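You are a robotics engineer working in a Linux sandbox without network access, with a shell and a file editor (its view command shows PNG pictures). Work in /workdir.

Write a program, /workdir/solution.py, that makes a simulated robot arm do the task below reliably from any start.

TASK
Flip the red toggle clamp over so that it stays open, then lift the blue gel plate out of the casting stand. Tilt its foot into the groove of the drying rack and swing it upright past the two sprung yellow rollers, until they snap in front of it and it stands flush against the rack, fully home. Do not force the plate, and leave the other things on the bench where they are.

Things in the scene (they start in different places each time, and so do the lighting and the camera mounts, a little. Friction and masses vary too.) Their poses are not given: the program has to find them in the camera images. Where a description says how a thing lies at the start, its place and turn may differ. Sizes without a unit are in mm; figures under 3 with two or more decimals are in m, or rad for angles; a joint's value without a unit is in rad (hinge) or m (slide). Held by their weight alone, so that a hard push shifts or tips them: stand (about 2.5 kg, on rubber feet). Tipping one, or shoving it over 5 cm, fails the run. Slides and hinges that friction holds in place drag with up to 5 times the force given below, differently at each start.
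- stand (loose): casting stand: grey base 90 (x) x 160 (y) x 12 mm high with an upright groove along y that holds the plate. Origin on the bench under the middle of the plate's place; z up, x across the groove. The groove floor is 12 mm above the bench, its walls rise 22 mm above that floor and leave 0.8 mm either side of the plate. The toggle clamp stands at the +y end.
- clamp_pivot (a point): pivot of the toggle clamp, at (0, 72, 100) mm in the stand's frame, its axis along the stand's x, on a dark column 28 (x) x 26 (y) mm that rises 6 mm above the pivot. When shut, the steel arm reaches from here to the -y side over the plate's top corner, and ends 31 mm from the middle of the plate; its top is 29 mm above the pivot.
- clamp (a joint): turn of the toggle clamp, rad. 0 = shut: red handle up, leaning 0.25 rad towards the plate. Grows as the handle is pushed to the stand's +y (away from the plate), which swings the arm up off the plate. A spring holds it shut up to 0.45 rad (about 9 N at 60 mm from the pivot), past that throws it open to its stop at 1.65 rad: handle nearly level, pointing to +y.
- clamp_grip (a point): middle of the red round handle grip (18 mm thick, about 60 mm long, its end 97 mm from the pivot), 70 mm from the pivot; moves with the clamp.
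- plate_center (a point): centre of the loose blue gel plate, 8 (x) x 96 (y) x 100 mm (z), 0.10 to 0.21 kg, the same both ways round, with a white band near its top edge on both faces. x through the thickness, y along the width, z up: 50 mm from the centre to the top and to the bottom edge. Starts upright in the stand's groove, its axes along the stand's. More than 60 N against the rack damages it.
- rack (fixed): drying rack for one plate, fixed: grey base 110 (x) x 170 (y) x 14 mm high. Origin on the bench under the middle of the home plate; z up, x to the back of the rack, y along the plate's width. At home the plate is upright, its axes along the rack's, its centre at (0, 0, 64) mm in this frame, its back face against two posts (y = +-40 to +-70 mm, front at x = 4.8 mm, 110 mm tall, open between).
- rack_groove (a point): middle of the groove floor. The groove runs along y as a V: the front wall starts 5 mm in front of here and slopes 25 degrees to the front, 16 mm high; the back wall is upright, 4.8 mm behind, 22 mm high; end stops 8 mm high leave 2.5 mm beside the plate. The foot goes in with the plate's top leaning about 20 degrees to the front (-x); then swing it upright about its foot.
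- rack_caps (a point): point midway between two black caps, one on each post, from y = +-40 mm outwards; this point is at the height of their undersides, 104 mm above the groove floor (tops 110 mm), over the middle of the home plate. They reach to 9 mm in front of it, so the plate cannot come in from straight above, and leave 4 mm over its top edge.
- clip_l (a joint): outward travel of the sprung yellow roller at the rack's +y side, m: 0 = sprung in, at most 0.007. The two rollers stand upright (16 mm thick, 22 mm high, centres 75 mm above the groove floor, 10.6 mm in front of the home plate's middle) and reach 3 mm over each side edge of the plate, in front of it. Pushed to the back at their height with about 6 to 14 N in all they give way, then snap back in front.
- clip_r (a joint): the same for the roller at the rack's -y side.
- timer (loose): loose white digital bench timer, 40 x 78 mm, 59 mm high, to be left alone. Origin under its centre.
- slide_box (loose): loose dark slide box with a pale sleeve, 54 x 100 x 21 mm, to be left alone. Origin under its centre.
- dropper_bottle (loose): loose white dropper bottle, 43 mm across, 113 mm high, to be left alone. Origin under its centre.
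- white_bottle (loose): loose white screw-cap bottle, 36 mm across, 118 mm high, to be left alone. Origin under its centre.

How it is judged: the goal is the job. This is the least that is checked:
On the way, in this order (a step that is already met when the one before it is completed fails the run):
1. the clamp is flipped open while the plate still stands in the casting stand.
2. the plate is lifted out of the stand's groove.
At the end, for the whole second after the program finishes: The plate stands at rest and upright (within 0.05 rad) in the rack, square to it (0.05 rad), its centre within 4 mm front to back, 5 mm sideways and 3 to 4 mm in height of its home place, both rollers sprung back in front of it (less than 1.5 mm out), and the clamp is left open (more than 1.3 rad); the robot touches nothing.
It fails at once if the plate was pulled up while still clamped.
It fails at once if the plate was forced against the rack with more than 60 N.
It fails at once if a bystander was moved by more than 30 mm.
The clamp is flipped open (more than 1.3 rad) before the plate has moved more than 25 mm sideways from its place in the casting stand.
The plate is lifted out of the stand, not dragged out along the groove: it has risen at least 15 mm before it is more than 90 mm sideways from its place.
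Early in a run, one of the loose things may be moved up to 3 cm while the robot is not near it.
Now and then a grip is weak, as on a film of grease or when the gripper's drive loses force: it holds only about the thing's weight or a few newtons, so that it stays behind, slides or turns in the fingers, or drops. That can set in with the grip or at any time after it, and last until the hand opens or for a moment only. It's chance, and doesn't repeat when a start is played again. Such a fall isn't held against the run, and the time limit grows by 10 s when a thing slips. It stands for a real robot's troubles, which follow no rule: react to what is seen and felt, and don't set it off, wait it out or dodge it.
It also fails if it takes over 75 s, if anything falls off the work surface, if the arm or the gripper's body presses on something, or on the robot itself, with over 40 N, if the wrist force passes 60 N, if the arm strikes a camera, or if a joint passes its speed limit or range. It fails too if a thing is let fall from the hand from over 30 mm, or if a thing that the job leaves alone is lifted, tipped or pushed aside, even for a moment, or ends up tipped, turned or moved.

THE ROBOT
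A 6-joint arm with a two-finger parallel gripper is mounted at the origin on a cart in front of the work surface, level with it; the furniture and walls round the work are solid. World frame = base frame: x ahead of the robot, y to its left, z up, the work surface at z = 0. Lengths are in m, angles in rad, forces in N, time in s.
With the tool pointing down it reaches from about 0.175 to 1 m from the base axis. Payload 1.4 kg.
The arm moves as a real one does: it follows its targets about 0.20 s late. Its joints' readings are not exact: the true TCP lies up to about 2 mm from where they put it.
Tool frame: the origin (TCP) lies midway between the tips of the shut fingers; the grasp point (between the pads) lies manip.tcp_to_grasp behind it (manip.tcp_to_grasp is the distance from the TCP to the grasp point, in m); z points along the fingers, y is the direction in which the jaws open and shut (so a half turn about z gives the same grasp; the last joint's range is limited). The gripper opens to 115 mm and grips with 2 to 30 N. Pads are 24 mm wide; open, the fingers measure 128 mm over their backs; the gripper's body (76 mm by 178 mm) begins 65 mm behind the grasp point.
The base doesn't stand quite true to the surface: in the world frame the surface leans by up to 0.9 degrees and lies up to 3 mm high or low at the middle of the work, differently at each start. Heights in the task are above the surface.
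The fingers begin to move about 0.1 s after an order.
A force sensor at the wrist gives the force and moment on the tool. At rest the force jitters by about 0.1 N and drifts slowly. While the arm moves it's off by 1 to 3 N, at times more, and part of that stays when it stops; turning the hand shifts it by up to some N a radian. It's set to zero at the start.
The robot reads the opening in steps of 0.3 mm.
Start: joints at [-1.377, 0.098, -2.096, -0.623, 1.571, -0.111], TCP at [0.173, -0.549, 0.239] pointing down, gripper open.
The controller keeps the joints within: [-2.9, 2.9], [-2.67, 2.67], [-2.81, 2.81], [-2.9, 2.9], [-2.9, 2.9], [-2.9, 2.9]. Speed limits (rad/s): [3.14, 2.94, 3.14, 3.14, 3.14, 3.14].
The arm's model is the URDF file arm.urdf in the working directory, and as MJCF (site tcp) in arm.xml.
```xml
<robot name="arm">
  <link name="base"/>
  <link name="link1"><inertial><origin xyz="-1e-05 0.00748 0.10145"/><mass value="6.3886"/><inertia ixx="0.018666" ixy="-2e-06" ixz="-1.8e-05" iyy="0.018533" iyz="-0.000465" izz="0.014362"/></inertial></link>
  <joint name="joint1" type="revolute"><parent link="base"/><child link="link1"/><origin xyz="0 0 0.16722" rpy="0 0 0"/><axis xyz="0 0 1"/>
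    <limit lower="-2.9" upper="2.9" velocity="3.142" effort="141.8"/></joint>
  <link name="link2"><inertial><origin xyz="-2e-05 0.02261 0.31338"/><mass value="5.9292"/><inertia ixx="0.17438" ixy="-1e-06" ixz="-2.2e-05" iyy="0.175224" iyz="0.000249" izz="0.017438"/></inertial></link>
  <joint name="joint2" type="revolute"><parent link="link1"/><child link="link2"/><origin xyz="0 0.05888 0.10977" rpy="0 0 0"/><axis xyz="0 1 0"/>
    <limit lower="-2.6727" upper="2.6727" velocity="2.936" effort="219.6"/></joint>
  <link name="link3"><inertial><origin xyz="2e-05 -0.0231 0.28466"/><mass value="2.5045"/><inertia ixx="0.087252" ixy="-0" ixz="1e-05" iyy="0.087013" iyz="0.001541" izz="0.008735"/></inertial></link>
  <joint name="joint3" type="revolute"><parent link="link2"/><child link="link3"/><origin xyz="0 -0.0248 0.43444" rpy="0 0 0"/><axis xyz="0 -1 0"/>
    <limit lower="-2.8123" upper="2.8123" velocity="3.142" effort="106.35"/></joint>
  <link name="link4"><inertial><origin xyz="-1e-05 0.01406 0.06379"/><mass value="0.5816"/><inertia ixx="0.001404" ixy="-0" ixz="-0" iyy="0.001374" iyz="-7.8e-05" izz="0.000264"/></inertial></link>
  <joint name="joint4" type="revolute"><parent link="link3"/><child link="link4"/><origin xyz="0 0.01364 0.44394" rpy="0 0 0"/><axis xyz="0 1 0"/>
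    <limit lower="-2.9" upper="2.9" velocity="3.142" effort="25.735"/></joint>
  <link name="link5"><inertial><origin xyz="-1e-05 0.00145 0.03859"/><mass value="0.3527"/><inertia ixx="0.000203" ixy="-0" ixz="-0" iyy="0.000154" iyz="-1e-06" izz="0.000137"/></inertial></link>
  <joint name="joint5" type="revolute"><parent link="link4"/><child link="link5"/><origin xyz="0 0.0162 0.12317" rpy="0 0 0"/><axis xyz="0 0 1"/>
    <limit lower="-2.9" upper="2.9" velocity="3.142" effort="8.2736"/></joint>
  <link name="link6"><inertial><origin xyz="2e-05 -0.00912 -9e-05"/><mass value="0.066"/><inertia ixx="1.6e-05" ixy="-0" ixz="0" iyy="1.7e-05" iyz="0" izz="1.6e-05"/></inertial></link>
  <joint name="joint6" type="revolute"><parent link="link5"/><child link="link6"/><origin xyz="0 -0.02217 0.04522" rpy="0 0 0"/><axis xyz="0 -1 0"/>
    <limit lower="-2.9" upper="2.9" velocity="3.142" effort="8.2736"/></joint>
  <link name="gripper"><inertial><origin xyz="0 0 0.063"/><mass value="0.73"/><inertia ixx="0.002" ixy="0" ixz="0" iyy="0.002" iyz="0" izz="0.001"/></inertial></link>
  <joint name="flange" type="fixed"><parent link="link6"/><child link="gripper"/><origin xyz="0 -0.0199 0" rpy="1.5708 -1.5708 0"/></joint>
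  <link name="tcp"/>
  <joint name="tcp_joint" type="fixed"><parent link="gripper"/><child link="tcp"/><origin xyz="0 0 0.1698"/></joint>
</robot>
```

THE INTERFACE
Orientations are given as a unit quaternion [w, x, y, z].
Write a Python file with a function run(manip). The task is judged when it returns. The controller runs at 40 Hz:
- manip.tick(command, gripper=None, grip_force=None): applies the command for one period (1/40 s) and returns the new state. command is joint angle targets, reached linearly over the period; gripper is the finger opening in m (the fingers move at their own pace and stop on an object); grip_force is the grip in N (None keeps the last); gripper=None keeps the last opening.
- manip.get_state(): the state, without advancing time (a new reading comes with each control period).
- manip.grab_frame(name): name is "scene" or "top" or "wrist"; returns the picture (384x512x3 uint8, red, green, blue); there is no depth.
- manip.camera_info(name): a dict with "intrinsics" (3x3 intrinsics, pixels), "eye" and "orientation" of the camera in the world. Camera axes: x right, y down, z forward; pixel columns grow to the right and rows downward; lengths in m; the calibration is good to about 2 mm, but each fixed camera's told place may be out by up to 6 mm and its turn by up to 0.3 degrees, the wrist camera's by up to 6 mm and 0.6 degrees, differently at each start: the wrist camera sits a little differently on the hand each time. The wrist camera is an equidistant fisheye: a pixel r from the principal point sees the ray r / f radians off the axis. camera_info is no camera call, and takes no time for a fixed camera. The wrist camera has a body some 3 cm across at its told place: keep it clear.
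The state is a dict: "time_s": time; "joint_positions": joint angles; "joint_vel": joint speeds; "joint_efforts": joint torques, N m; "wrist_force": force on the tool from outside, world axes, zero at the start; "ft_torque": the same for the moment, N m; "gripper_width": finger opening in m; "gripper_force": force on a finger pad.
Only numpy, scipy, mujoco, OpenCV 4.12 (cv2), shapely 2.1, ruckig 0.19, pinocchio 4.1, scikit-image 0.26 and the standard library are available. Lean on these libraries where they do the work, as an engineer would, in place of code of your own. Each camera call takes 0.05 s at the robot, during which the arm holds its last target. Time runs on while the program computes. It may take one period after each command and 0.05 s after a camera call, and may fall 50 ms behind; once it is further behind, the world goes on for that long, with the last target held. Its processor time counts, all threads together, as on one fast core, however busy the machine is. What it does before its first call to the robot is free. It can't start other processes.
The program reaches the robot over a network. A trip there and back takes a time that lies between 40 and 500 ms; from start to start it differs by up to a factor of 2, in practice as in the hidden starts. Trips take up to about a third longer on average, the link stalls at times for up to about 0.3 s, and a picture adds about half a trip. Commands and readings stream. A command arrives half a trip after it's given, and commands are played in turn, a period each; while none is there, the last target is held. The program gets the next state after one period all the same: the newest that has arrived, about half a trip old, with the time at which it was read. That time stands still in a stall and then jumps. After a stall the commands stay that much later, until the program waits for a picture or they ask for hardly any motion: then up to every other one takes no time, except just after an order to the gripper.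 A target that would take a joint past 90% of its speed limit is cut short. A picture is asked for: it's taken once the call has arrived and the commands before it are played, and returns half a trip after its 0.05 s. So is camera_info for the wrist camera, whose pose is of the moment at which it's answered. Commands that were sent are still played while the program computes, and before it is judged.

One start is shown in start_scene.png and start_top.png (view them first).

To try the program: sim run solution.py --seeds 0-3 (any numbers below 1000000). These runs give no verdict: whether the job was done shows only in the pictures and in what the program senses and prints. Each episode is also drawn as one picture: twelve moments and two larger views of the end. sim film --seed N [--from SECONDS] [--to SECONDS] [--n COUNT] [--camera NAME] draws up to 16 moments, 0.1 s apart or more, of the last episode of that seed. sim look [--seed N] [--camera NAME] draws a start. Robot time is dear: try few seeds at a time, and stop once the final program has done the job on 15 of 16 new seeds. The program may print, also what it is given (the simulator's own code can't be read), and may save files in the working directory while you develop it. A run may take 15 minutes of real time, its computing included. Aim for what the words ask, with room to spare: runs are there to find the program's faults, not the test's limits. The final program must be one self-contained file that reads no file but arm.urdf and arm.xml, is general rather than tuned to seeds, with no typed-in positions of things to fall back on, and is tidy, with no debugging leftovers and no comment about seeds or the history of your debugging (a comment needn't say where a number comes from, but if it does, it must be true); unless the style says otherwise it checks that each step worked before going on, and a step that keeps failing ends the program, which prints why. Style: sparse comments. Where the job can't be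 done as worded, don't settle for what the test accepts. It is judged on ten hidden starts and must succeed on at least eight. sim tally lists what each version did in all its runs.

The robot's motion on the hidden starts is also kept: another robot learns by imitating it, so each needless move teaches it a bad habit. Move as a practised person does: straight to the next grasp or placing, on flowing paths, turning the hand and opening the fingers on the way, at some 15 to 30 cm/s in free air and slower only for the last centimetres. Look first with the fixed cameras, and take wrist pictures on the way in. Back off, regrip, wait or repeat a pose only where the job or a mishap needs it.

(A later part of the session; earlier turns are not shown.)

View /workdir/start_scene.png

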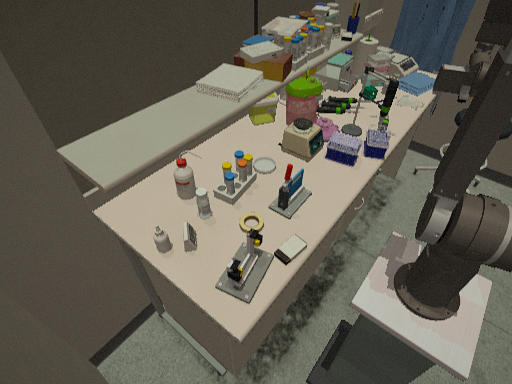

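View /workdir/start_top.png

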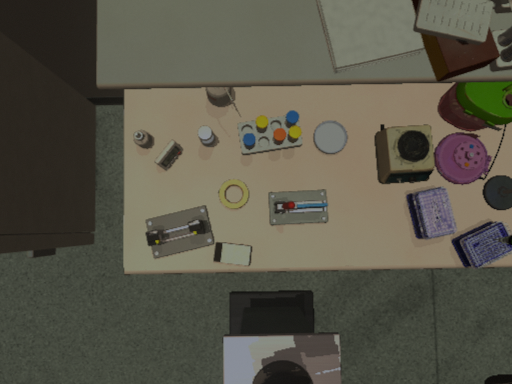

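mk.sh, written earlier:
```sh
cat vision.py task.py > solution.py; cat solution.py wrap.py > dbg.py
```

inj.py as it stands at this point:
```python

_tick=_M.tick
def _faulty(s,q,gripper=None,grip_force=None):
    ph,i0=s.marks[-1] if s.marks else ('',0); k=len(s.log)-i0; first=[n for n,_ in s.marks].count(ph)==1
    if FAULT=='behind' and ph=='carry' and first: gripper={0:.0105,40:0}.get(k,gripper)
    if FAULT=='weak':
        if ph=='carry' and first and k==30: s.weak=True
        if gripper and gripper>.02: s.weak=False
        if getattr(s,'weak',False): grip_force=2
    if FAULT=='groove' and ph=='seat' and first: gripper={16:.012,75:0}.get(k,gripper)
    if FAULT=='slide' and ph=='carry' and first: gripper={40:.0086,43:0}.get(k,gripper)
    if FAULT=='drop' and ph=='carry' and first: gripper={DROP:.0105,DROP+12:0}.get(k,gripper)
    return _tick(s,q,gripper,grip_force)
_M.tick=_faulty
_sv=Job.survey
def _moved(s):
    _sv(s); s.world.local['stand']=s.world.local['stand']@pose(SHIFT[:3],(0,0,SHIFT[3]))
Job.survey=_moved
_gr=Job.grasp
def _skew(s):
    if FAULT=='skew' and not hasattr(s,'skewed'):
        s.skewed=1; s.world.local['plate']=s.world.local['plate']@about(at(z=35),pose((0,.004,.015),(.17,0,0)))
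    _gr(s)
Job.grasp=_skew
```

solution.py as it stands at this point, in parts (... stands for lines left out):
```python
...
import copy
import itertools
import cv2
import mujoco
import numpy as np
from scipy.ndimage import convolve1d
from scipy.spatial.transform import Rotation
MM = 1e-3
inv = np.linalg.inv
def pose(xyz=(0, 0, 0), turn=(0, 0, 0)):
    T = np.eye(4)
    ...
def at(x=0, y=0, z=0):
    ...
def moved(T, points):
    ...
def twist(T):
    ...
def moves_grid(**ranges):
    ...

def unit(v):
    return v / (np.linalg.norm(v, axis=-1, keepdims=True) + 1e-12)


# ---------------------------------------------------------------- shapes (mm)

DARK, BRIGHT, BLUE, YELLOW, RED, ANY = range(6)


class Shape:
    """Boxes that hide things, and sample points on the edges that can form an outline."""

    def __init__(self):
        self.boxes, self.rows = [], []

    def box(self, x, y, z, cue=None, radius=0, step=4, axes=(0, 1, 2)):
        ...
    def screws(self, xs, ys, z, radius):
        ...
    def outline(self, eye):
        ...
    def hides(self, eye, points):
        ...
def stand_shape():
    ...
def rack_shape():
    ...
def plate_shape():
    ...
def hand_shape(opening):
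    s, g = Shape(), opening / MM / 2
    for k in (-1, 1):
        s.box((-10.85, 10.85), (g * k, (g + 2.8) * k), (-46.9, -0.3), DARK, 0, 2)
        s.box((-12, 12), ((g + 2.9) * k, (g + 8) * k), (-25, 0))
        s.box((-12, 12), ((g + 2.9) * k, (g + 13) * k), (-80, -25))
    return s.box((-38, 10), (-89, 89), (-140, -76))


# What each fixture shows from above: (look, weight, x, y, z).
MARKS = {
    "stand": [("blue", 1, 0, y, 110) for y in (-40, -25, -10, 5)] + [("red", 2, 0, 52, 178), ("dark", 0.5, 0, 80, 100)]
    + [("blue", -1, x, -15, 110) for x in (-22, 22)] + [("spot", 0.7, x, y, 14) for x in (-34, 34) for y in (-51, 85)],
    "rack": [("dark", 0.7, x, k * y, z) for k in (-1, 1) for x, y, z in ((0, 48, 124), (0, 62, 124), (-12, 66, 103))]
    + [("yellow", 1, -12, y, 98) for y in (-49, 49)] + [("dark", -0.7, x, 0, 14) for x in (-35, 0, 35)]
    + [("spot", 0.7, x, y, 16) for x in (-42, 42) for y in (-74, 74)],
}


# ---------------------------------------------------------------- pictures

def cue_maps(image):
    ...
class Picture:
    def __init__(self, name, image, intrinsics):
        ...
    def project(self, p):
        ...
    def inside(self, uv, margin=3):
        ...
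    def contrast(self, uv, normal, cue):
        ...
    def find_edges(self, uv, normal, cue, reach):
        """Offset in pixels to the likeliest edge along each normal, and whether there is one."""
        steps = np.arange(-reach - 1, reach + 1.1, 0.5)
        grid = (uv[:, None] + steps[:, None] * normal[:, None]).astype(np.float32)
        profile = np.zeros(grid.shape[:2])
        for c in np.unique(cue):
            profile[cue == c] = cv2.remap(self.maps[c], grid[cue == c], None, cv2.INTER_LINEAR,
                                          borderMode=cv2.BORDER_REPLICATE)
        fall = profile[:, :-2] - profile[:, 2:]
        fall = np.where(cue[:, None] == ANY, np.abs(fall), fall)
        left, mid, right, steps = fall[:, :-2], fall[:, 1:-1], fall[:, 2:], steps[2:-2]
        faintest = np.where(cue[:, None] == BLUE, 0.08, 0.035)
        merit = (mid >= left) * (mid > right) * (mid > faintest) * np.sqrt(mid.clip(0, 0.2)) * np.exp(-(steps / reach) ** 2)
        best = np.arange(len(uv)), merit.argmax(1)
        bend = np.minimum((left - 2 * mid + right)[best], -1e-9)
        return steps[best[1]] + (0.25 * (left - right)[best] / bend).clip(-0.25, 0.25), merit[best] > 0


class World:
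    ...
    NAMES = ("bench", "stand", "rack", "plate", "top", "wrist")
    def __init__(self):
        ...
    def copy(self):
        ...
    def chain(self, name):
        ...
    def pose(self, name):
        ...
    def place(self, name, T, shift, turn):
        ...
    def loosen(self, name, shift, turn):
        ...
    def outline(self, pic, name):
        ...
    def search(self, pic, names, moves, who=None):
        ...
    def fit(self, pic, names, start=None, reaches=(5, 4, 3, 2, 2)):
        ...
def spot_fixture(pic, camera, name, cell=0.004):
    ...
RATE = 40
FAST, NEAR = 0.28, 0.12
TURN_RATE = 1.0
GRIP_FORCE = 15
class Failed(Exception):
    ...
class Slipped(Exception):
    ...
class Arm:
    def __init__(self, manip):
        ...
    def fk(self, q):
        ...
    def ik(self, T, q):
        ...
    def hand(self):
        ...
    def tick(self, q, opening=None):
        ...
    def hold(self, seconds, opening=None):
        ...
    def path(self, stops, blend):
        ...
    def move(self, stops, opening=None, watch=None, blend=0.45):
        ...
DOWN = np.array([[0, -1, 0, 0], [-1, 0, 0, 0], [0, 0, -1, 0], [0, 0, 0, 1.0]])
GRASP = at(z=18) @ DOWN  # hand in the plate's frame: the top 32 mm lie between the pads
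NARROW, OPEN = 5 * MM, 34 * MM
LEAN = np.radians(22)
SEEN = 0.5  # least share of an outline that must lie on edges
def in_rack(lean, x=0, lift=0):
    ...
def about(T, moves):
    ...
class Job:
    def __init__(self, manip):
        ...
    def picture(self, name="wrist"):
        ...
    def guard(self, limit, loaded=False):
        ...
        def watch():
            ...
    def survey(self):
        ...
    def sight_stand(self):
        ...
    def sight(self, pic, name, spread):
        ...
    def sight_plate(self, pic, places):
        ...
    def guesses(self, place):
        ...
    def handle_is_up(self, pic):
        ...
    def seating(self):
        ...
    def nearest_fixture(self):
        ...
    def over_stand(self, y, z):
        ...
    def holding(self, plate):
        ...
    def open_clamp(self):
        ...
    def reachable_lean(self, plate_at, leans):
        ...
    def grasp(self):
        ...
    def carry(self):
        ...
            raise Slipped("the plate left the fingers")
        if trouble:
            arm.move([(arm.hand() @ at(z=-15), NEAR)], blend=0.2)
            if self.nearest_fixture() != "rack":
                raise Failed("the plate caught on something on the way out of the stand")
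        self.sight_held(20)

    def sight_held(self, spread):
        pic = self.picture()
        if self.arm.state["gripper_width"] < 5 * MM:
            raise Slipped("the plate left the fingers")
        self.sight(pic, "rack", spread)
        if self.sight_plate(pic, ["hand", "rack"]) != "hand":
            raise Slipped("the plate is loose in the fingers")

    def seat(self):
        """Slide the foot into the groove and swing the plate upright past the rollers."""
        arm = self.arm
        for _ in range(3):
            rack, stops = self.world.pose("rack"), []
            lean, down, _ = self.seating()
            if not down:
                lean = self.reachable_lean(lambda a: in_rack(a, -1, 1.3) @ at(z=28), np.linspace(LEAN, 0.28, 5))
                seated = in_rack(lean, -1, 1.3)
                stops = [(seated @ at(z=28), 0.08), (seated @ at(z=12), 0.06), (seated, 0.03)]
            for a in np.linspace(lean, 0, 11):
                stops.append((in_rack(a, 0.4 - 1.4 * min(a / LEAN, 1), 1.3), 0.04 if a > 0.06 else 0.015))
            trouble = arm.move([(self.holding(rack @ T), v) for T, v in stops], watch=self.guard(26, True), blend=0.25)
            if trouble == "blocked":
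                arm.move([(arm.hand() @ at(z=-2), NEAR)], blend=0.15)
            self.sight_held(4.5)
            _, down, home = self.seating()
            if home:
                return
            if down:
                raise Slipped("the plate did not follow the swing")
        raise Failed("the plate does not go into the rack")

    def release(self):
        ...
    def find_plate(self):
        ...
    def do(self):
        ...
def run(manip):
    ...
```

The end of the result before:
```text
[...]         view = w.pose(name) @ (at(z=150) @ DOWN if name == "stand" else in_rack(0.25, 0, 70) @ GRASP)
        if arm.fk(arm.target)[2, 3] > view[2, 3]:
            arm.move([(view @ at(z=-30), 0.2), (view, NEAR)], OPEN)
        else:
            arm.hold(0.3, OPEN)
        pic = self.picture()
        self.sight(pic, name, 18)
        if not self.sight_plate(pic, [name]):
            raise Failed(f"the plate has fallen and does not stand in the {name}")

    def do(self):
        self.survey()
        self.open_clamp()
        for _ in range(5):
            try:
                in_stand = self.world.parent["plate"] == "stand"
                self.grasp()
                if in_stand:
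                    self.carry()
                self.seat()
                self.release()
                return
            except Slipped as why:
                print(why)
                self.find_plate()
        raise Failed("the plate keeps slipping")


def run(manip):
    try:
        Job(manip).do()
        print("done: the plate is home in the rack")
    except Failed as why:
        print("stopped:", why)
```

```bash
cd /workdir; python - <<'E'
s=open('task.py').read()
def rep(a,b,n=1):
    global s
    assert s.count(a)==n,a
    s=s.replace(a,b)
i=s.index("    def sight_held"); j=s.index("    def seat(self)")
s=s[:i]+'''    def sight_held(self, spread):
        for _ in range(2):
            pic = self.picture()
            if self.arm.state["gripper_width"] < 5 * MM:
                raise Slipped("the plate left the fingers")
            self.sight(pic, "rack", spread)
            place = self.sight_plate(pic, ["hand", "rack"])
            if place == "hand":
                return
            if place == "rack":
                raise Slipped("the plate stands loose between the fingers")
        raise Failed("the held plate cannot be made out in the wrist picture")

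'''+s[j:]
open('task.py','w').write(s)
s=open('vision.py').read()
rep('''        merit = (mid >= left) * (mid > right) * (mid > faintest) * np.sqrt(mid.clip(0, 0.2)) * np.exp(-(steps / reach) ** 2)
''','''        peak = (mid >= left) & (mid > right) & (mid > faintest)
        merit = peak * np.sqrt(mid.clip(0, 0.2)) * np.exp(-(steps / reach) ** 2)
''')
rep("DARK, BRIGHT, BLUE, YELLOW, RED, ANY = range(6)","DARK, BRIGHT, BLUE, YELLOW, RED, ANY = range(6)  # cues: how a part differs from what lies behind it")
rep("        self.boxes, self.rows = [], []","        self.boxes = []\n        self.rows = []  # point, tangent, the two faces' normals, rounding radius, cue")
rep('''for x in (-42, 42) for y in (-74, 74)],
}


# ---------------------------------------------------------------- pictures

''','''for x in (-42, 42) for y in (-74, 74)],
}


# ---------------------------------------------------------------- pictures
''')
open('vision.py','w').write(s)
s=open('inj.py').read()
rep("    if FAULT=='groove'","    if FAULT=='limp' and ph=='grasp' and first: grip_force=2\n    if FAULT=='groove'")
open('inj.py','w').write(s)
E
sh mk.sh; (cat dbg.py; echo "FAULT='limp'; SHIFT=(0,0,0,0)"; cat inj.py) > fault.py; sim run fault.py --seeds 36; sim run solution.py --seeds 1000-1007
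```

```text
seed 36: ran (19.6 s, 0.69 s of it while the program computed)
  peaks (forces smoothed over 0.04 s; joint_speed as a share of its limit): {'wrist_N': 10.79, 'joint_speed': 0.34}
  printed:
    the fingers have no firm hold on the plate
    done: the plate is home in the rack
    0.0 fit stand=1.00 plate=0.86 rack=0.75 dstand[ 0.1  2.8  1.6 17.1] drack[0.5 1.8 3.3 3.8] [array([432.3, 166.7, -57.9]), array([ 476. , -178.1,  228.8])]
    0.0 >open_clamp
    3.8 fit hand=1.00
    3.8 fit stand=1.00 plate=1.00 hand=1.00 dstand[ 0.3 -0.4  0.3 -8.7]
    6.9 fit stand=0.98 dstand[ 0.1 -0.  -0.1  1. ]
    6.9 fit plate=1.00
    6.9 >grasp
    9.1 >find_plate
    9.6 fit stand=1.00 dstand[-1.1  0.7  0.3 -0.5]
    9.6 fit plate=0.99
    9.6 >grasp
    10.6 >carry
    13.8 fit rack=0.79 drack[ 4.4 -2.2 -0.5 -8.1]
    13.8 fit plate=0.99 inhand[ 0.   0.  -0.   2.2 -0.6 -0.2]
    13.8 >seat
    16.5 fit rack=0.82 drack[-1.5  0.7 -0.1 -1.8]
    16.5 fit plate=0.96 inhand[-0.   0.   0.2  2.   0.9  0.2]
    16.5 >release
    18.1 fit rack=0.92 drack[-0.3 -0.  -0.4 -1.1]
    18.1 fit plate=1.00
    min grip 15.0
    tag 99966
seed 36 drawn, picture: /workdir/pics/film_37_36.png
1 run
seed 1000: ran (17.06 s, 0.69 s of it while the program computed)
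  peaks (forces smoothed over 0.04 s; joint_speed as a share of its limit): {'wrist_N': 10.74, 'joint_speed': 0.31}
  printed:
    done: the plate is home in the rack
seed 1001: ran (17.8 s, 0.65 s of it while the program computed)
  peaks (forces smoothed over 0.04 s; joint_speed as a share of its limit): {'wrist_N': 10.98, 'joint_speed': 0.49}
  printed:
    done: the plate is home in the rack
seed 1002: ran (16.37 s, 0.68 s of it while the program computed)
  peaks (forces smoothed over 0.04 s; joint_speed as a share of its limit): {'wrist_N': 10.34, 'joint_speed': 0.4}
  printed:
    done: the plate is home in the rack
seed 1003: ran (17.73 s, 0.68 s of it while the program computed)
  peaks (forces smoothed over 0.04 s; joint_speed as a share of its limit): {'wrist_N': 11.95, 'joint_speed': 0.33}
  printed:
    done: the plate is home in the rack
seed 1004: ran (17.82 s, 0.76 s of it while the program computed)
  peaks (forces smoothed over 0.04 s; joint_speed as a share of its limit): {'wrist_N': 12.53, 'joint_speed': 0.35}
  printed:
    done: the plate is home in the rack
seed 1005: ran (18.2 s, 0.63 s of it while the program computed)
  peaks (forces smoothed over 0.04 s; joint_speed as a share of its limit): {'wrist_N': 12.65, 'joint_speed': 0.4}
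  printed:
    done: the plate is home in the rack
seed 1006: ran (16.96 s, 0.68 s of it while the program computed)
  peaks (forces smoothed over 0.04 s; joint_speed as a share of its limit): {'wrist_N': 10.08, 'joint_speed': 0.35}
  printed:
    done: the plate is home in the rack
seed 1007: ran (16.67 s, 0.62 s of it while the program computed)
  peaks (forces smoothed over 0.04 s; joint_speed as a share of its limit): {'wrist_N': 10.51, 'joint_speed': 0.43}
  printed:
    done: the plate is home in the rack
seed 1000 drawn, picture: /workdir/pics/film_45_1000.png
seed 1001 drawn, picture: /workdir/pics/film_45_1001.png
seed 1002 drawn, picture: /workdir/pics/film_45_1002.png
seed 1003 drawn, picture: /workdir/pics/film_45_1003.png
seed 1004 drawn, picture: /workdir/pics/film_45_1004.png
seed 1005 drawn, picture: /workdir/pics/film_45_1005.png
seed 1006 drawn, picture: /workdir/pics/film_45_1006.png
seed 1007 drawn, picture: /workdir/pics/film_45_1007.png
8 run
```

```bash
cd /workdir; sim run solution.py --seeds 1008-1015 | grep -v drawn; python - <<'E'
import cv2,glob,numpy as np
F=[cv2.imread(glob.glob(f'pics/film_*_{s}.png')[0]) for s in range(1000,1016)]
w=[f[760:1060,170:420] for f in F]; t=[f[780:1020,700:1130] for f in F]
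cv2.imwrite('z1.png',np.vstack([np.hstack([cv2.resize(x,None,fx=1.5,fy=1.5) for x in w[i*4:i*4+4]]) for i in range(4)]))
cv2.imwrite('z2.png',np.vstack([np.hstack(t[i*4:i*4+4]) for i in range(4)]))
E
sim tally
```

View /workdir/z1.png

View /workdir/z2.png

```text
seed 1008: ran (17.12 s, 0.71 s of it while the program computed)
  peaks (forces smoothed over 0.04 s; joint_speed as a share of its limit): {'wrist_N': 9.27, 'joint_speed': 0.34}
  printed:
    done: the plate is home in the rack
seed 1009: ran (17.36 s, 0.68 s of it while the program computed)
  peaks (forces smoothed over 0.04 s; joint_speed as a share of its limit): {'wrist_N': 13.82, 'joint_speed': 0.35}
  printed:
    done: the plate is home in the rack
seed 1010: ran (17.08 s, 0.69 s of it while the program computed)
  peaks (forces smoothed over 0.04 s; joint_speed as a share of its limit): {'wrist_N': 9.96, 'joint_speed': 0.33}
  printed:
    done: the plate is home in the rack
seed 1011: ran (16.49 s, 0.68 s of it while the program computed)
  peaks (forces smoothed over 0.04 s; joint_speed as a share of its limit): {'wrist_N': 10.53, 'joint_speed': 0.43}
  printed:
    done: the plate is home in the rack
seed 1012: ran (18.12 s, 0.6 s of it while the program computed)
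  peaks (forces smoothed over 0.04 s; joint_speed as a share of its limit): {'wrist_N': 12.08, 'joint_speed': 0.39}
  printed:
    done: the plate is home in the rack
seed 1013: ran (17.83 s, 0.68 s of it while the program computed)
  peaks (forces smoothed over 0.04 s; joint_speed as a share of its limit): {'wrist_N': 11.47, 'joint_speed': 0.51}
  printed:
    done: the plate is home in the rack
seed 1014: ran (16.99 s, 0.62 s of it while the program computed)
  peaks (forces smoothed over 0.04 s; joint_speed as a share of its limit): {'wrist_N': 8.55, 'joint_speed': 0.36}
  printed:
    done: the plate is home in the rack
seed 1015: ran (16.97 s, 0.65 s of it while the program computed)
  peaks (forces smoothed over 0.04 s; joint_speed as a share of its limit): {'wrist_N': 11.24, 'joint_speed': 0.33}
  printed:
    done: the plate is home in the rack
8 run
versions 1-3: 3 runs
version 4, dbg.py: 6 runs, on seeds 1-6; peak wrist force 15 N, highest fall 0 mm, largest shift of a thing to be left alone 0 mm
version 5, dbg.py: 8 runs, on seeds 7-14; peak wrist force 32 N, highest fall 0 mm, largest shift of a thing to be left alone 0 mm
version 6, dbg.py: 12 runs, on seeds 15-26; peak wrist force 13 N, highest fall 0 mm, largest shift of a thing to be left alone 0 mm
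version 7, fault.py: 1 runs, on seeds 30; peak wrist force 11 N, highest fall 1 mm, largest shift of a thing to be left alone 0 mm
version 8, fault.py: 1 runs, on seeds 31; peak wrist force 9 N, highest fall 0 mm, largest shift of a thing to be left alone 0 mm
version 9, fault.py: 1 runs, on seeds 32; peak wrist force 31 N, highest fall 0 mm, largest shift of a thing to be left alone 0 mm
version 10, fault.py: 1 runs, on seeds 33; peak wrist force 11 N, highest fall 60 mm, largest shift of a thing to be left alone 0 mm
version 11, fault.py: 1 runs, on seeds 32; peak wrist force 31 N, highest fall 0 mm, largest shift of a thing to be left alone 0 mm
version 12, fault.py: 1 runs, on seeds 34; peak wrist force 13 N, highest fall 1 mm, largest shift of a thing to be left alone 0 mm
version 13, fault.py: 1 runs, on seeds 35; peak wrist force 33 N, highest fall 0 mm, largest shift of a thing to be left alone 0 mm
version 14, fault.py: 1 runs, on seeds 36; peak wrist force 11 N, highest fall 0 mm, largest shift of a thing to be left alone 0 mm
version 15, solution.py as it stands: 16 runs, on seeds 1000-1015; peak wrist force 14 N, highest fall 1 mm, largest shift of a thing to be left alone 0 mm
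```

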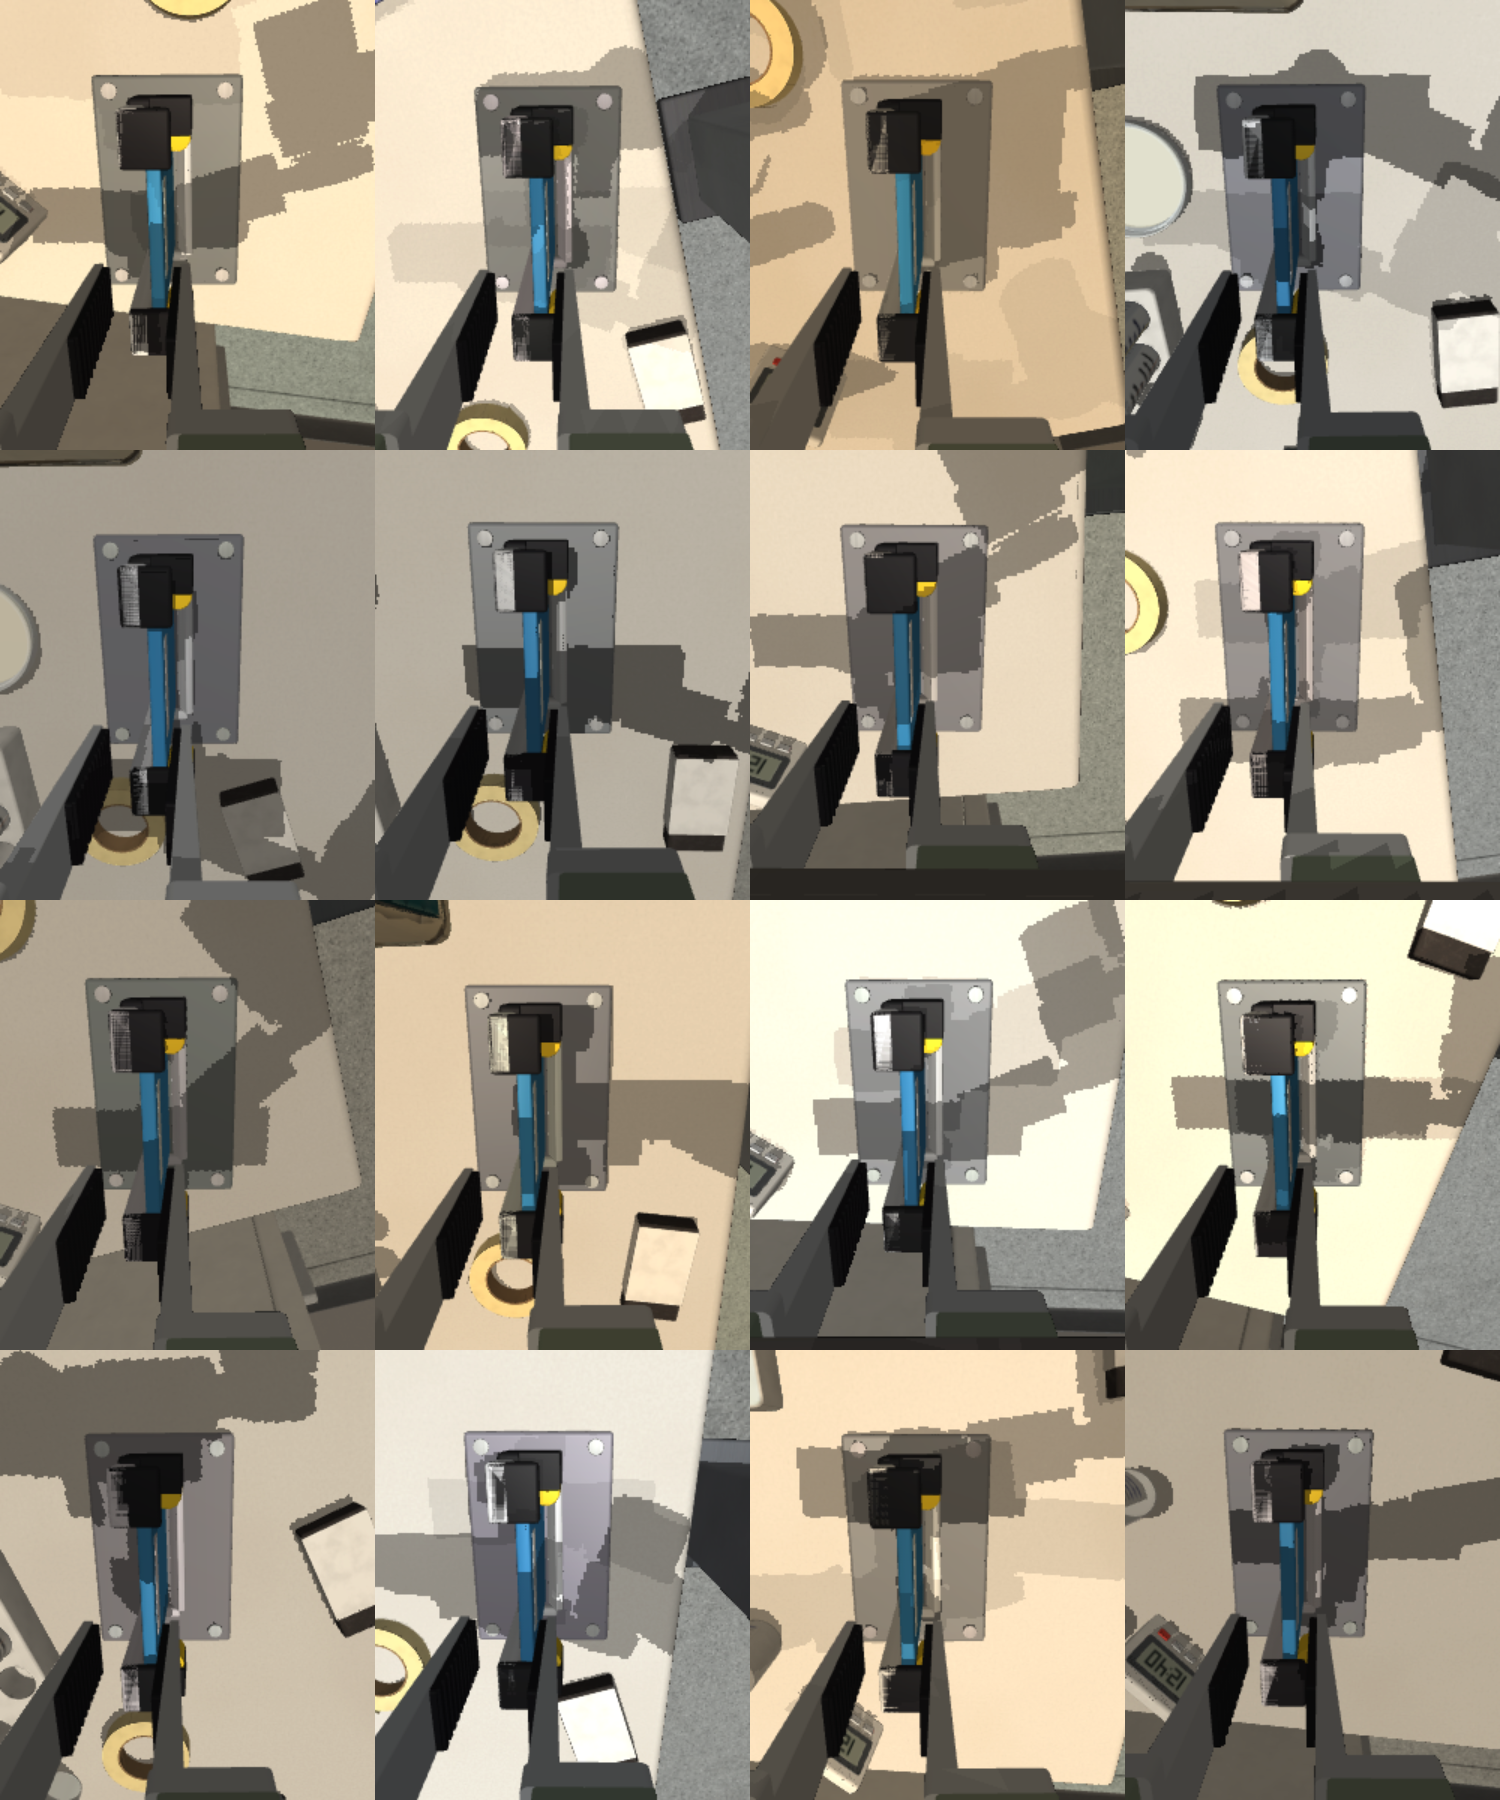

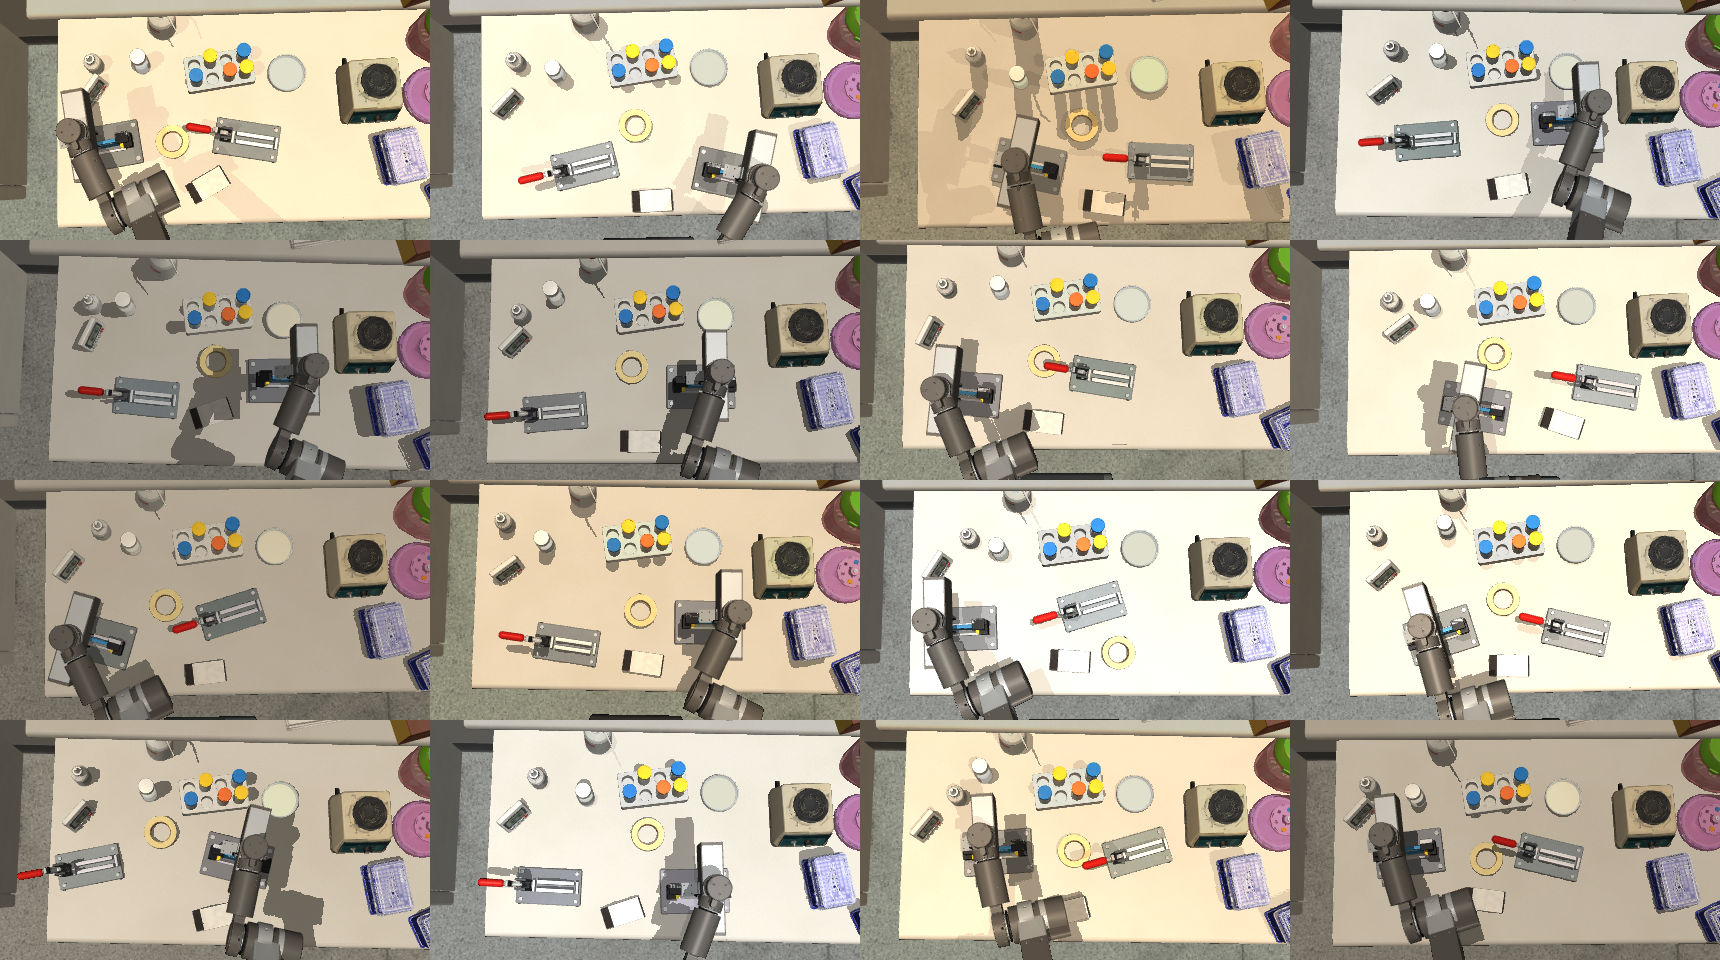

